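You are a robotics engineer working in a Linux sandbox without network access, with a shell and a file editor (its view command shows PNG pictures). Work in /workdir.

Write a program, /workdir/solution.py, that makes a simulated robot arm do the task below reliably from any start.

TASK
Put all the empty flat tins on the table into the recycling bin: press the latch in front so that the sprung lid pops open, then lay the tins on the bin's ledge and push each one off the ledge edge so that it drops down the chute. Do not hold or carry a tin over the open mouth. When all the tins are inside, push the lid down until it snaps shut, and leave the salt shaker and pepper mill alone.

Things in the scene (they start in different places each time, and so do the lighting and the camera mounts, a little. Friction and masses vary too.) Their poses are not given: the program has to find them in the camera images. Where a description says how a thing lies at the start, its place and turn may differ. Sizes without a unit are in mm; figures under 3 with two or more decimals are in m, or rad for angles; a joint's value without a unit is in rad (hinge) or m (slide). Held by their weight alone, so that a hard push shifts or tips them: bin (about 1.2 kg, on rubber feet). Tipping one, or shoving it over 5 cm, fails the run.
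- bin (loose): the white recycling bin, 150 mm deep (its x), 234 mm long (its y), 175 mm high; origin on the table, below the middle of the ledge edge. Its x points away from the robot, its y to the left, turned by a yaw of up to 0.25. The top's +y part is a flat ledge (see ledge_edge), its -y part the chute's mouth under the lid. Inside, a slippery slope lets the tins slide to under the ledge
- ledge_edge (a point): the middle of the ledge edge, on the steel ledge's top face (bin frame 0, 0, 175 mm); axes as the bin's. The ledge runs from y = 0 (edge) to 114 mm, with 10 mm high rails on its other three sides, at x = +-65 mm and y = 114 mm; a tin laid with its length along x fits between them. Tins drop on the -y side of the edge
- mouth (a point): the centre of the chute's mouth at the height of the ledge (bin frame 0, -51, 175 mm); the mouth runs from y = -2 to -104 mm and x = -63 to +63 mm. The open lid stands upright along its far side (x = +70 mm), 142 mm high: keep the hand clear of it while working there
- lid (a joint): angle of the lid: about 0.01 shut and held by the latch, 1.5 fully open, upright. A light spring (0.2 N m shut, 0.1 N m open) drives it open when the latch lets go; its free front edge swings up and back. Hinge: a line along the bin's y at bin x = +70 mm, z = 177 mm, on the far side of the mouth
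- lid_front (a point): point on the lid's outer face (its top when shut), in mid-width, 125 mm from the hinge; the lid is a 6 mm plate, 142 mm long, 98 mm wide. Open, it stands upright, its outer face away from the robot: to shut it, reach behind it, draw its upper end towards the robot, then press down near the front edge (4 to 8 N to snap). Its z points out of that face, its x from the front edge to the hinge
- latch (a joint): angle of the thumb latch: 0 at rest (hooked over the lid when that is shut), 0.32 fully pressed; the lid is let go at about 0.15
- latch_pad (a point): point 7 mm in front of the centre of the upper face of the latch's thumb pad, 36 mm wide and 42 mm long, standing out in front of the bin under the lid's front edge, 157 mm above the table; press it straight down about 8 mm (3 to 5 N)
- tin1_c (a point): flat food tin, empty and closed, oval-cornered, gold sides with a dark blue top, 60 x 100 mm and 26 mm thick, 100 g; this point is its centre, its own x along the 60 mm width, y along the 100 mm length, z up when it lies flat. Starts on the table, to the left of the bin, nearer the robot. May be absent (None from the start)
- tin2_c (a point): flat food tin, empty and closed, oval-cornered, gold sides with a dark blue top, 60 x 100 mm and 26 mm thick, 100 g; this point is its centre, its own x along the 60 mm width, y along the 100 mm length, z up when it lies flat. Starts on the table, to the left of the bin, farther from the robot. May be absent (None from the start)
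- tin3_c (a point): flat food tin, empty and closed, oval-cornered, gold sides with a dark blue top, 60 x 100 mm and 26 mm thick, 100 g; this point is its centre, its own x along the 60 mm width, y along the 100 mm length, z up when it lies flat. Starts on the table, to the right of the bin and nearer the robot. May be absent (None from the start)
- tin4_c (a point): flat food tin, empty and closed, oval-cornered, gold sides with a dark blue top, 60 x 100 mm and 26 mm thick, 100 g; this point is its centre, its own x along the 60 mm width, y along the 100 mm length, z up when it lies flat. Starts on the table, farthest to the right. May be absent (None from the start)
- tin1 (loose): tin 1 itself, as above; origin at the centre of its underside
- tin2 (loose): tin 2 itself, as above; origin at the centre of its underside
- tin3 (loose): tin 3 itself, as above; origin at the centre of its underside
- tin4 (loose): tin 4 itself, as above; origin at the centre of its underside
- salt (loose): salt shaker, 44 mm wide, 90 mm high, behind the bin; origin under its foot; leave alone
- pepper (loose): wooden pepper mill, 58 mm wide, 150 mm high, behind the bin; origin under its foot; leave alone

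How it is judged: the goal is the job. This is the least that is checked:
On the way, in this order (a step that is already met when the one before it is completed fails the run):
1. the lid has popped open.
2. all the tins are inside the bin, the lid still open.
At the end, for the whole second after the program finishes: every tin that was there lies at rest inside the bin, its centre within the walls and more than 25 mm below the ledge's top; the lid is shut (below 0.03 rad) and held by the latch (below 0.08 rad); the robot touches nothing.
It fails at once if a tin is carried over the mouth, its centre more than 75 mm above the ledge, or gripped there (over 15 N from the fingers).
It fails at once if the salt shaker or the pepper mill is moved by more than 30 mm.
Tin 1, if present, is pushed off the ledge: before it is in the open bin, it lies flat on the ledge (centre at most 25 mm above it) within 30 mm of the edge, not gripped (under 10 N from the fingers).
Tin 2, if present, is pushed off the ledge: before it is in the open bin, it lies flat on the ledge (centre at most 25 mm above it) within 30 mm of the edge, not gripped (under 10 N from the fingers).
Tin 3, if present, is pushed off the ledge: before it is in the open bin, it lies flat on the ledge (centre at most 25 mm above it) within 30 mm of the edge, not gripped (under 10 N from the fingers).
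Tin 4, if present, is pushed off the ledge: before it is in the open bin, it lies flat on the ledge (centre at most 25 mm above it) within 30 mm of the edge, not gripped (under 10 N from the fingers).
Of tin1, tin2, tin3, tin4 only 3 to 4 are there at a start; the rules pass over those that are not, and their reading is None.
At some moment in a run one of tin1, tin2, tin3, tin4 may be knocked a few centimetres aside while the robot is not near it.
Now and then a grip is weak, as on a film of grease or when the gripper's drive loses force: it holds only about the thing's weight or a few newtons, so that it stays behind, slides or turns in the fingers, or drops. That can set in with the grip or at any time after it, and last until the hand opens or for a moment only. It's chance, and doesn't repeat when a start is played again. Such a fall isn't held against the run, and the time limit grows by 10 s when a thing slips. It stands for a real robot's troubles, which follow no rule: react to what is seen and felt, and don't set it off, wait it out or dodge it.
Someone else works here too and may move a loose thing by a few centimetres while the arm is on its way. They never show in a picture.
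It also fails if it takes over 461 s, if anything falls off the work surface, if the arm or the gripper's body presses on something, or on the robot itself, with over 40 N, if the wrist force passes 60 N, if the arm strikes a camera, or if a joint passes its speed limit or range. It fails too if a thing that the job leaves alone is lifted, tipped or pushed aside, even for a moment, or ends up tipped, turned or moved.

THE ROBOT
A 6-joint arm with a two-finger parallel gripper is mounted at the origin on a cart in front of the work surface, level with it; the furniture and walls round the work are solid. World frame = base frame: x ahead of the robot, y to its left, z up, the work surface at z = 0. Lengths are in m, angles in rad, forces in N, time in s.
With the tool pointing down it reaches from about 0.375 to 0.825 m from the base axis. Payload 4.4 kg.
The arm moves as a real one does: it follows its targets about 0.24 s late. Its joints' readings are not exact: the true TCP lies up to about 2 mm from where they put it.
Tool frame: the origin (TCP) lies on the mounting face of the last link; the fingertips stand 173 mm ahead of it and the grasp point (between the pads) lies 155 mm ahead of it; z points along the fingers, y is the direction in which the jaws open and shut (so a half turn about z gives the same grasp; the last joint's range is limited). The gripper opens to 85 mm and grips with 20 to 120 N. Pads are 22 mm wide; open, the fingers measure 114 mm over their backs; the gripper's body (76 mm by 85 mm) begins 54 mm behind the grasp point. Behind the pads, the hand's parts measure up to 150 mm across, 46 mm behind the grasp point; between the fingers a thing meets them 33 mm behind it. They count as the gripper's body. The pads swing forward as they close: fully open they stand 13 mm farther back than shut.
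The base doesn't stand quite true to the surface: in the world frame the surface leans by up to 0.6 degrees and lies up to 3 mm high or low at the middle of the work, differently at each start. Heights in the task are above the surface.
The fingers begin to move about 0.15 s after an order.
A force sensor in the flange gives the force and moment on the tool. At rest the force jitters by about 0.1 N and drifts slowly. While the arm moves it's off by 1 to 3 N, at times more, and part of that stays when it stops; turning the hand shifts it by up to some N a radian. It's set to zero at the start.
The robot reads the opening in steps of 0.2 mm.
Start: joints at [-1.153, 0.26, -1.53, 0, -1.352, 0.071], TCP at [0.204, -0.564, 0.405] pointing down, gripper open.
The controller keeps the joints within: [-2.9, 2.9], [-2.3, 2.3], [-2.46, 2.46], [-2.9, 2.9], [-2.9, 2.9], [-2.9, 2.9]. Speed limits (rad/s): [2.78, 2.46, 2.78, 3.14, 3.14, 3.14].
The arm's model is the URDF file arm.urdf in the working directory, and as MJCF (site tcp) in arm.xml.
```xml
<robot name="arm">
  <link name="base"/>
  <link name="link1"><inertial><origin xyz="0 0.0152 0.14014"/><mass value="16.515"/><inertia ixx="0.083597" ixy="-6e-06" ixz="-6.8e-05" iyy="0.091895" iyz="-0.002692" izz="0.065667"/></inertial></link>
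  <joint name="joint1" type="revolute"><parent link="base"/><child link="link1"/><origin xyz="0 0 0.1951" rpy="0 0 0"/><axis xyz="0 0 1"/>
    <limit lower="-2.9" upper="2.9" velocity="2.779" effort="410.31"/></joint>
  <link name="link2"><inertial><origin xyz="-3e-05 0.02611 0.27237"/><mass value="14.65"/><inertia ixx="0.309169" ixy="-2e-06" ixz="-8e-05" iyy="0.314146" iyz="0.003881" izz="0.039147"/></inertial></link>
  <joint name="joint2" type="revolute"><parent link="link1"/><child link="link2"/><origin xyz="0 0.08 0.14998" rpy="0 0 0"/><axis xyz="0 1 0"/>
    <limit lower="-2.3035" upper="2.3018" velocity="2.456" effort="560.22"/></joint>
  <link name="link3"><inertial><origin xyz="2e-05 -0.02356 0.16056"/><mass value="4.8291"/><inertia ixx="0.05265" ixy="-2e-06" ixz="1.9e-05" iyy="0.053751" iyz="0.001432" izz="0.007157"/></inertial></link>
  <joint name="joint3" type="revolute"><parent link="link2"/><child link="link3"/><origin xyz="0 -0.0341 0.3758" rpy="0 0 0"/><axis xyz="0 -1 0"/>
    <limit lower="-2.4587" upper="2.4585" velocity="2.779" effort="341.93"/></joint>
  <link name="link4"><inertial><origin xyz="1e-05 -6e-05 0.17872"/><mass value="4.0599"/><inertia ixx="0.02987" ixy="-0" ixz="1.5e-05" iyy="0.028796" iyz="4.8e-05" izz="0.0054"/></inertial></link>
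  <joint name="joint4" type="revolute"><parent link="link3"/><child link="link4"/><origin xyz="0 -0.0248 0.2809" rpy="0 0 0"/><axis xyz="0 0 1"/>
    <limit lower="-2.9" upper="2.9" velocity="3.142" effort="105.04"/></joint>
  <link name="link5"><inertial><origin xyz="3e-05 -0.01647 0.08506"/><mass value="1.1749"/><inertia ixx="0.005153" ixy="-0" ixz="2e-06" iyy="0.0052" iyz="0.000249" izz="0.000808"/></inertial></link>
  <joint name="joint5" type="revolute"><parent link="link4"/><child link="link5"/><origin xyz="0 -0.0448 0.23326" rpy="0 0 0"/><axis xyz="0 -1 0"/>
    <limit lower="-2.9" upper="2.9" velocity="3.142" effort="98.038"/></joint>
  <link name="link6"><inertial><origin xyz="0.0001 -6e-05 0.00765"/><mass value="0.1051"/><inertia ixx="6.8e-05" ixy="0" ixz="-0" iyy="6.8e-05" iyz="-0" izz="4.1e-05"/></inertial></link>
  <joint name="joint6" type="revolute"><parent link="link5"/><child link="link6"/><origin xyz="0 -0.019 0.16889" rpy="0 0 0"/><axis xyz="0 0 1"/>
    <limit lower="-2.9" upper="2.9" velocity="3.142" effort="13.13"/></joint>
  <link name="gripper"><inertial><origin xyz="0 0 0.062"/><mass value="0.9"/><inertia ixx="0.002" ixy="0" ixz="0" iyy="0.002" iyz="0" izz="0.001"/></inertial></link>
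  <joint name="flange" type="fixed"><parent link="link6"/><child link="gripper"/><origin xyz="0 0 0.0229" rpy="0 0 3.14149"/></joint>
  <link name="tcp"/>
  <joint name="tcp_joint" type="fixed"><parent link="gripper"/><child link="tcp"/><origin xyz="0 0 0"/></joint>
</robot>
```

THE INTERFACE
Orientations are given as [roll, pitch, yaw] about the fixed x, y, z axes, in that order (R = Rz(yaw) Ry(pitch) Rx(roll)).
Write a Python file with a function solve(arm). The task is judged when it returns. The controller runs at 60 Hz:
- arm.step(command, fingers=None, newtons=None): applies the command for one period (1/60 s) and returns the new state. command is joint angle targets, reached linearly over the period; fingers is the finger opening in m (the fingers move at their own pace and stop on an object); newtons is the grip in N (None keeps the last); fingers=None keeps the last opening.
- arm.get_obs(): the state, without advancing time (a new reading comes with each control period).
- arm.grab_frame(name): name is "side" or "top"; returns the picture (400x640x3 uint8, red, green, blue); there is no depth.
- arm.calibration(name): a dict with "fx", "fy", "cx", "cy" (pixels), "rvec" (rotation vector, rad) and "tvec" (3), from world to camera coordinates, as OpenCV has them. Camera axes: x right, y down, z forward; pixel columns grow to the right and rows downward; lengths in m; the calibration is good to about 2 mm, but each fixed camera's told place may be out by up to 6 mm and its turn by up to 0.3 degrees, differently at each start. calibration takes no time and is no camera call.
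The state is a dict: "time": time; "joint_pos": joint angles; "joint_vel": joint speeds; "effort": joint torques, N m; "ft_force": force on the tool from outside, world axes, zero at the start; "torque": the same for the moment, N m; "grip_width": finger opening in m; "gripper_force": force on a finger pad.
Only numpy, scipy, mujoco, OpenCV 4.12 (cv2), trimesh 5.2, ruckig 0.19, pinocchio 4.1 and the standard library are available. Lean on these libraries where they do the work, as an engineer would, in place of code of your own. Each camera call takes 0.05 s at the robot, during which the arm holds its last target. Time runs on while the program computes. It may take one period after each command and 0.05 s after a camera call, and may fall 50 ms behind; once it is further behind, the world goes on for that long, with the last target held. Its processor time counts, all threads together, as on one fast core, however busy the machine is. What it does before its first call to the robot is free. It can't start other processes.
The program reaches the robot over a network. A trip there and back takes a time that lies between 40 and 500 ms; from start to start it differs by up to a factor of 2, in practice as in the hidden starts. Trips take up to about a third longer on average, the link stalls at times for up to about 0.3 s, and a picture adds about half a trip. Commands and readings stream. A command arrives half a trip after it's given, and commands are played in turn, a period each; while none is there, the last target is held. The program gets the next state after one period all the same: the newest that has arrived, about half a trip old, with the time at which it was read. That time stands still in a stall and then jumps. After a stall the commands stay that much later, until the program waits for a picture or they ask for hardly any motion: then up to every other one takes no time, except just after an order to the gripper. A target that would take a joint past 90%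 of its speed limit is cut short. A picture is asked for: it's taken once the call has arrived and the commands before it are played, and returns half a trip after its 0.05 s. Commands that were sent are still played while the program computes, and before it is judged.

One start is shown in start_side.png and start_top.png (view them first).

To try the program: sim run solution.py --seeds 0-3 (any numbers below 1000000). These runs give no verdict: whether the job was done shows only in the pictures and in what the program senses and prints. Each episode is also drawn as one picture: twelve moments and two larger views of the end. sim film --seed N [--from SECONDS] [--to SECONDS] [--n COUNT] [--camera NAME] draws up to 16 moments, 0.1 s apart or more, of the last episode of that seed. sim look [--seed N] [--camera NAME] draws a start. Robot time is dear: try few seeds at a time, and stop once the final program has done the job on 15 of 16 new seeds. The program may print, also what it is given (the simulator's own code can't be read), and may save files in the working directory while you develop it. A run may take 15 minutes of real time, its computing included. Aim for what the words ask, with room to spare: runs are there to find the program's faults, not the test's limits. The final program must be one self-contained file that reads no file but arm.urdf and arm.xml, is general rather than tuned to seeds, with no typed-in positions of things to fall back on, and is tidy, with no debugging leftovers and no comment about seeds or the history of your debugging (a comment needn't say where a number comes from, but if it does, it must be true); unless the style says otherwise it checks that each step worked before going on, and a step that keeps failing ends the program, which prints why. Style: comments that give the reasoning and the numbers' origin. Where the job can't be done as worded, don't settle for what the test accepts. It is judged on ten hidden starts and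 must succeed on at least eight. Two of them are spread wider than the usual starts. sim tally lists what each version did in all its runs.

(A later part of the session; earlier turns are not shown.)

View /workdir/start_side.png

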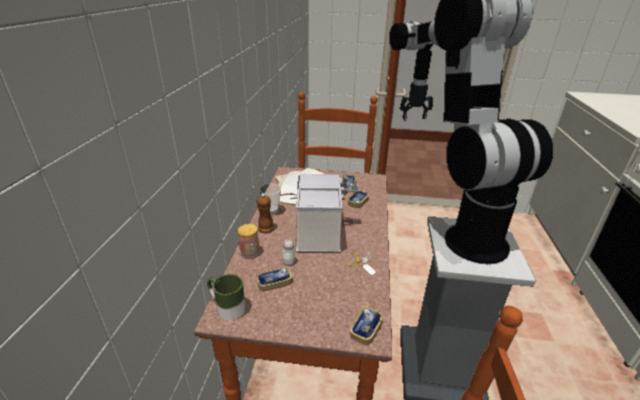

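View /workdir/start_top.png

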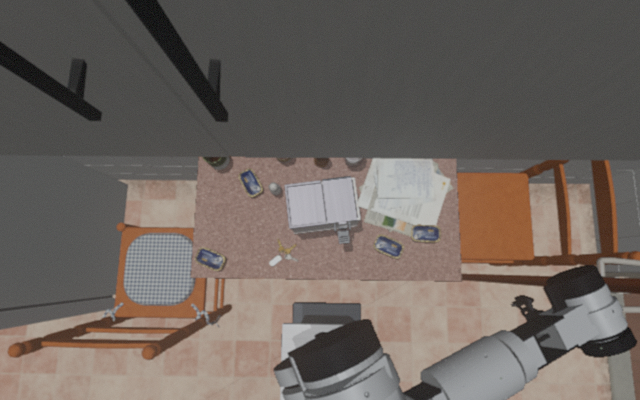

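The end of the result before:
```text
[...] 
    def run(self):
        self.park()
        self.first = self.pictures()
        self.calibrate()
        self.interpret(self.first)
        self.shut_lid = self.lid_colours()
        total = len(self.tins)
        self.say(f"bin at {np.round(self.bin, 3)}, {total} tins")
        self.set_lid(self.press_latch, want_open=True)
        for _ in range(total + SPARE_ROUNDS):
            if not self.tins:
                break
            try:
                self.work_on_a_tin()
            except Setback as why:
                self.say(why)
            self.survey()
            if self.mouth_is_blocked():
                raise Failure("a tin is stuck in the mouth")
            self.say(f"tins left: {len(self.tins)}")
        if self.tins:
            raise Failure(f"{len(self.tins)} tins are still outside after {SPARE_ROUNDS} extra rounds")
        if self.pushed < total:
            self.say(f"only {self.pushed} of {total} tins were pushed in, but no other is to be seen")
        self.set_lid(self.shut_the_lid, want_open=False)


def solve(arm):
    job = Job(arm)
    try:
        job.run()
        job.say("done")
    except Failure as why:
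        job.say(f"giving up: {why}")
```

```bash
cd /workdir && sim run solution.py --seeds 100-103 2>&1 | tee f1.txt
```

```text
seed 100: ran (314.16 s, 4.68 s of it while the program computed)
  peaks (forces smoothed over 0.04 s; joint_speed as a share of its limit): {'wrist_N': 23.48, 'joint_speed': 0.43}; upsets: ['tin4 knocked at 8.1 s']
  printed:
      14.9 s  top camera: fingers seen 3 times
      14.9 s  side camera: fingers seen 2 times
      18.2 s  bin at [ 0.556  0.048 -0.232], 4 tins
      37.1 s  the lid is open
      58.3 s  the tin slipped from the fingers
      62.6 s  tins left: 4
     119.8 s  tins left: 3
     175.7 s  tins left: 2
     232.6 s  tins left: 1
     289.0 s  tins left: 0
     311.8 s  the lid is shut
     311.8 s  done
seed 101: ran (265.15 s, 3.53 s of it while the program computed)
  peaks (forces smoothed over 0.04 s; joint_speed as a share of its limit): {'wrist_N': 22.37, 'joint_speed': 0.48}; upsets: ['tin1 knocked at 30.5 s']
  printed:
      15.8 s  top camera: fingers seen 3 times
      15.8 s  side camera: fingers seen 2 times
      19.2 s  bin at [0.598 0.144 0.048], 3 tins
      39.7 s  the lid is open
      60.6 s  the tin slipped from the fingers
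      66.0 s  tins left: 3
     124.2 s  tins left: 2
     182.3 s  tins left: 1
     239.4 s  tins left: 0
     262.6 s  the lid is shut
     262.6 s  done
seed 102: ran (232.96 s, 4.08 s of it while the program computed)
  peaks (forces smoothed over 0.04 s; joint_speed as a share of its limit): {'wrist_N': 24.42, 'joint_speed': 0.43}; upsets: ['tin3 knocked at 10.8 s', 'tin1 was moved 26 mm at 93.8 s']
  printed:
      13.9 s  top camera: fingers seen 3 times
      13.9 s  side camera: fingers seen 2 times
      17.1 s  bin at [ 0.561  0.052 -0.104], 3 tins
      35.9 s  the lid is open
      89.2 s  tins left: 2
      95.1 s  the tin was moved
     101.0 s  tins left: 2
     155.7 s  tins left: 1
     208.5 s  tins left: 0
     230.7 s  the lid is shut
     230.7 s  done
seed 103: ran (237.63 s, 3.27 s of it while the program computed)
  peaks (forces smoothed over 0.04 s; joint_speed as a share of its limit): {'wrist_N': 27.18, 'joint_speed': 0.43}; upsets: ['tin3 knocked at 23.4 s', 'bin was moved 18 mm at 24.6 s']
  printed:
      15.9 s  top camera: fingers seen 3 times
      15.9 s  side camera: fingers seen 2 times
      19.3 s  bin at [0.549 0.042 0.184], 3 tins
      39.3 s  the lid is open
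      96.5 s  tins left: 2
     154.5 s  tins left: 1
     211.4 s  tins left: 0
     235.1 s  the lid is shut
     235.1 s  done
seed 100 drawn, picture: /workdir/pics/film_29_100.png
seed 101 drawn, picture: /workdir/pics/film_29_101.png
seed 102 drawn, picture: /workdir/pics/film_29_102.png
seed 103 drawn, picture: /workdir/pics/film_29_103.png
4 run
```

View /workdir/pics/film_29_100.png

View /workdir/pics/film_29_101.png

View /workdir/pics/film_29_102.png

View /workdir/pics/film_29_103.png

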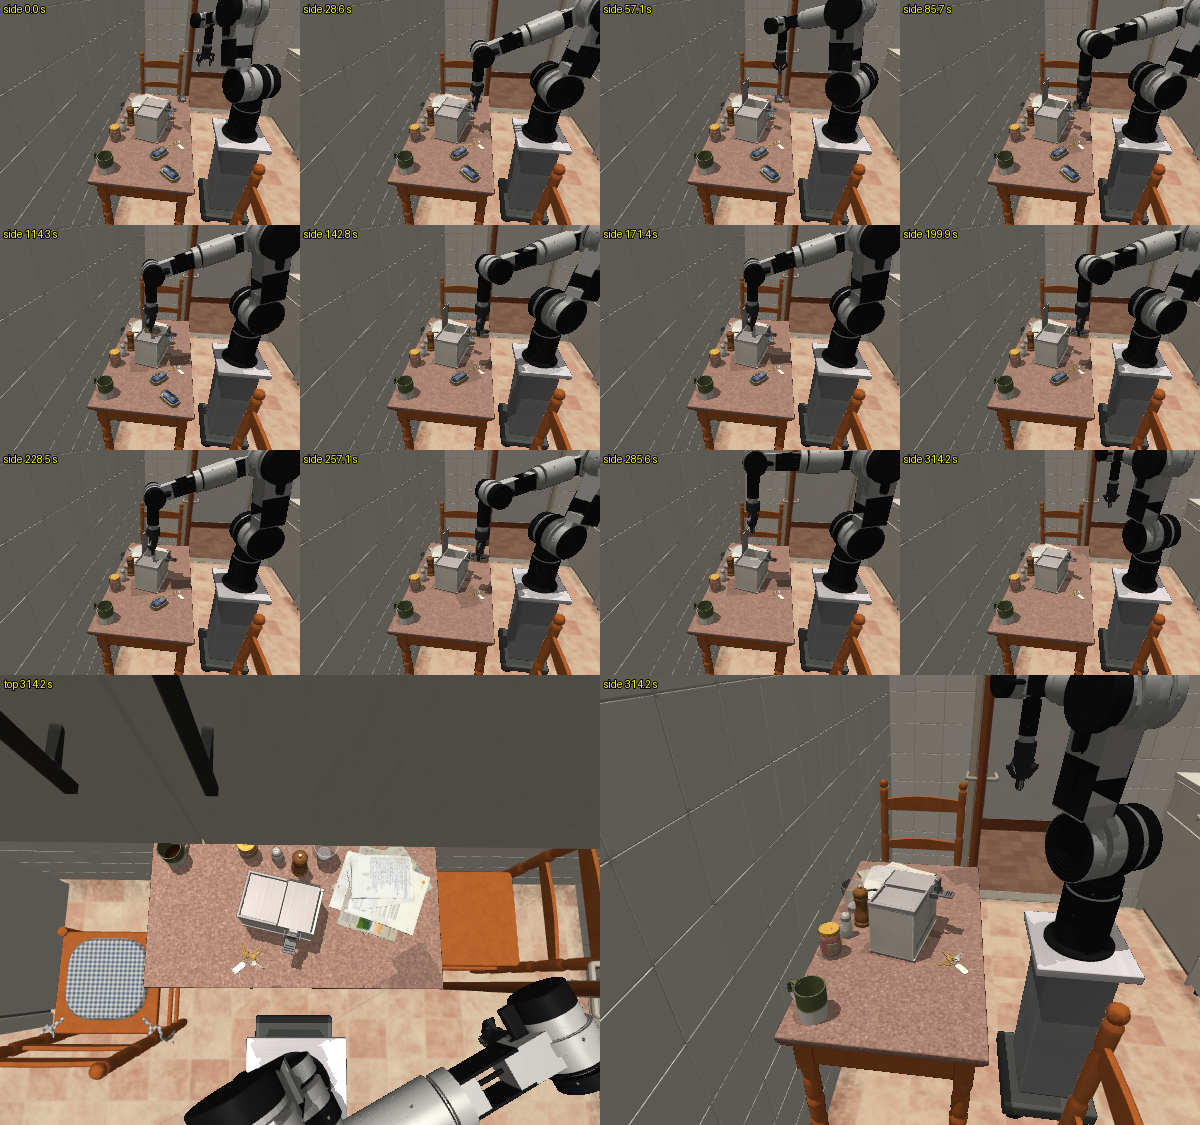

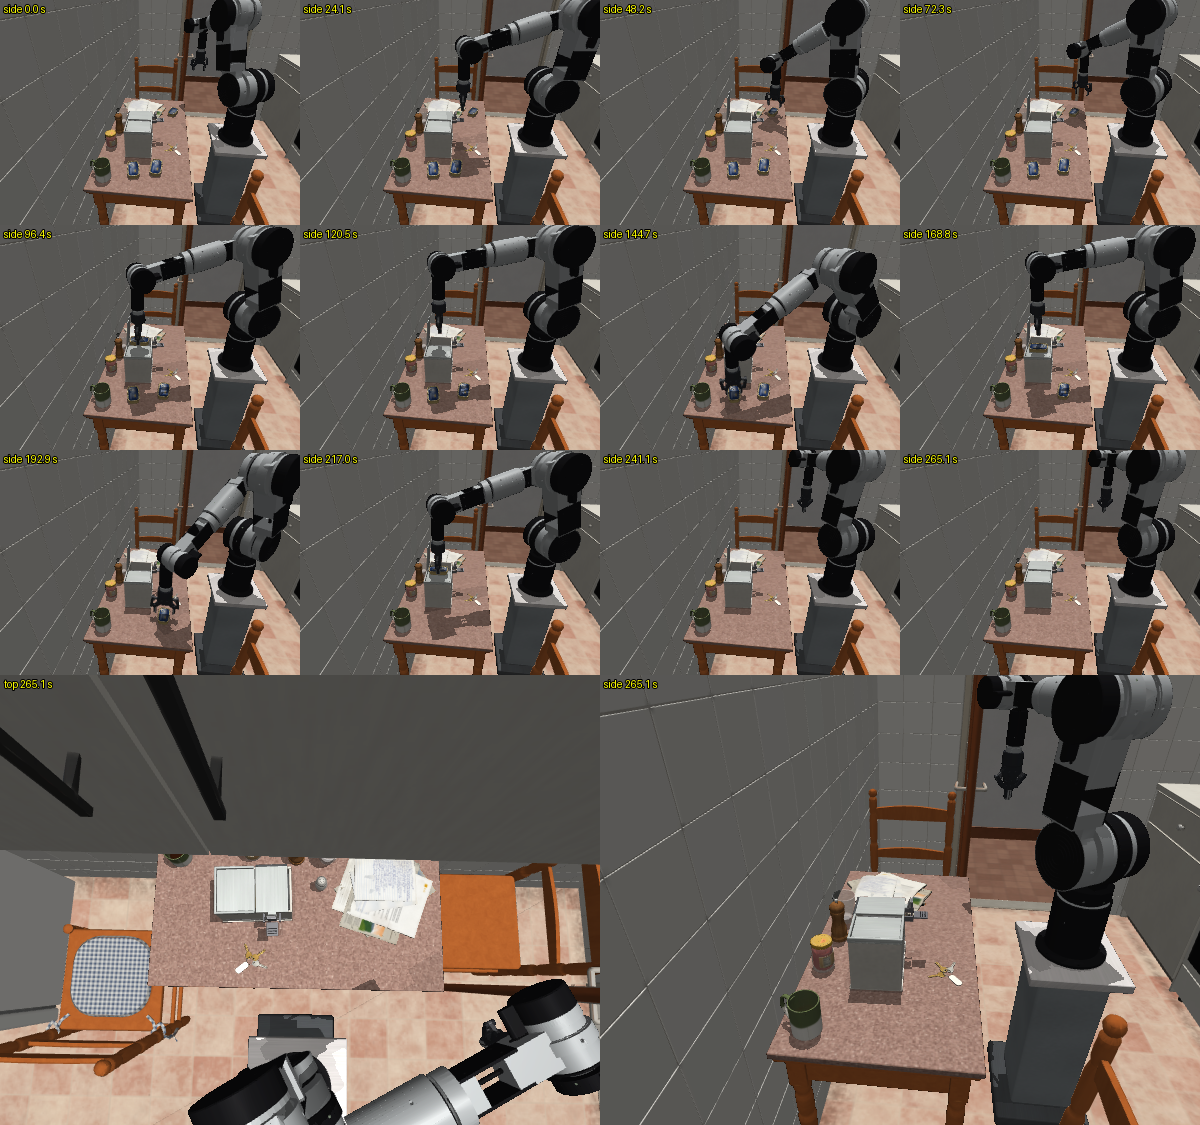

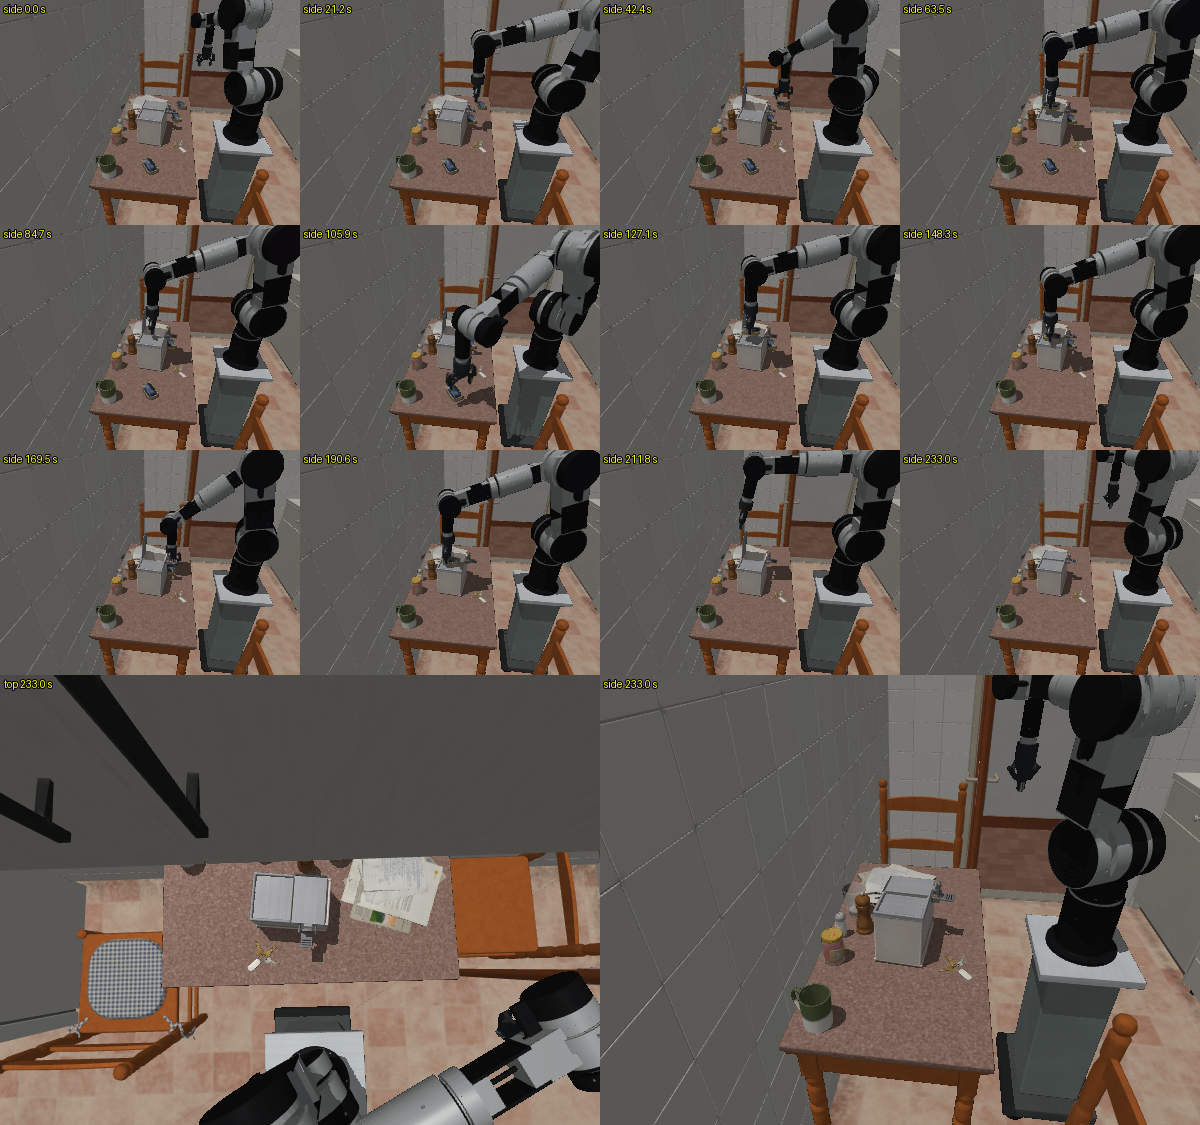

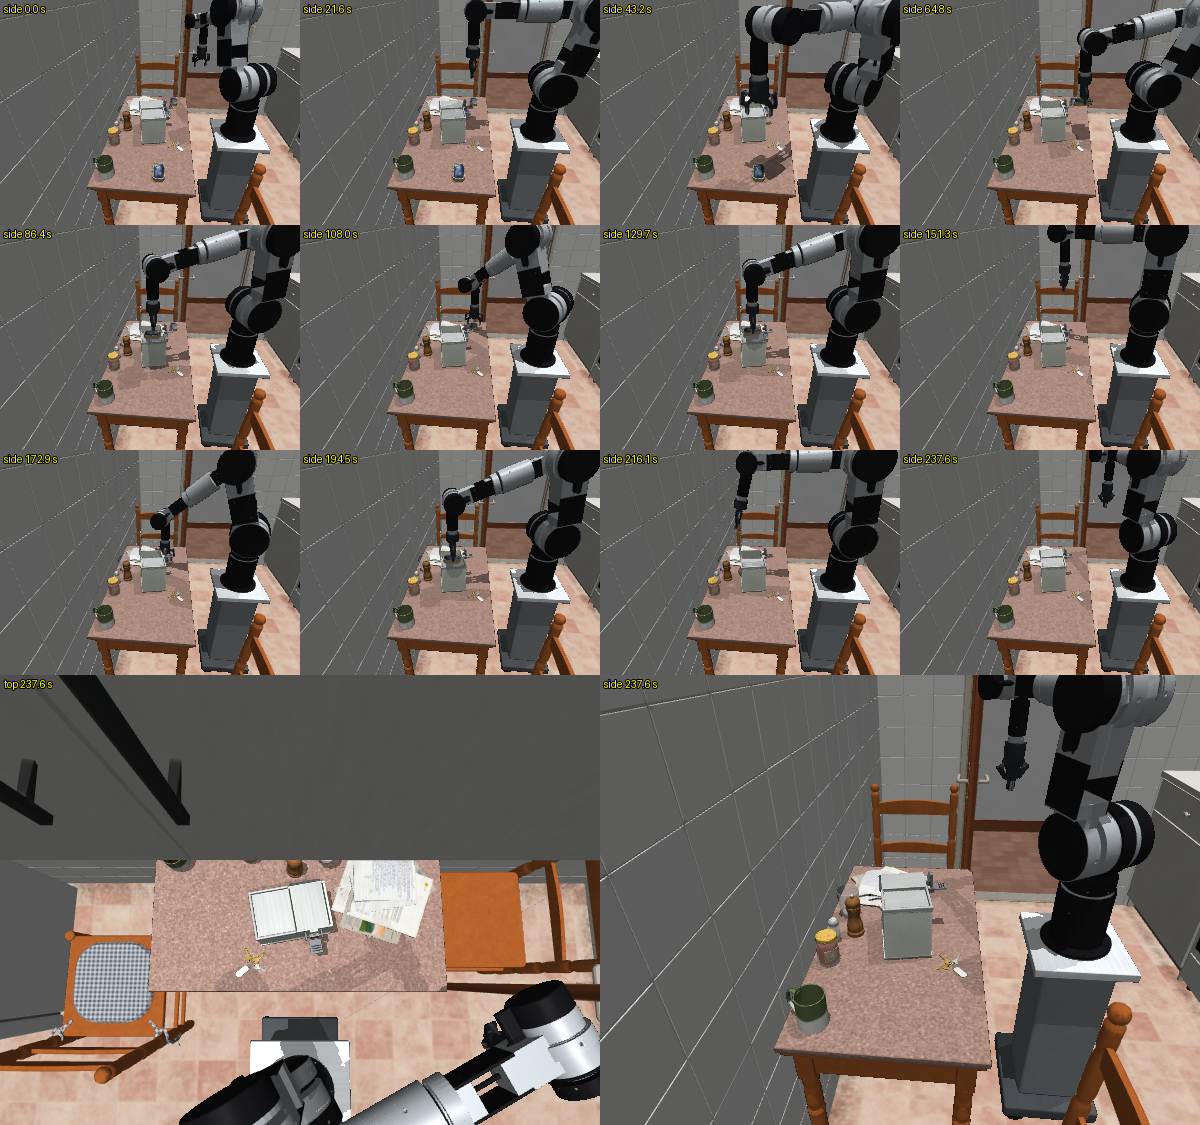

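```bash
cd /workdir && sim film --seed 103 --from 21 --to 28.5 --n 16 --camera side; sim film --seed 103 --from 21 --to 28.5 --n 16 --camera top
```

```text
picture: /workdir/pics/part_3_103.png
picture: /workdir/pics/part_4_103.png
```

View /workdir/pics/part_3_103.png

View /workdir/pics/part_4_103.png

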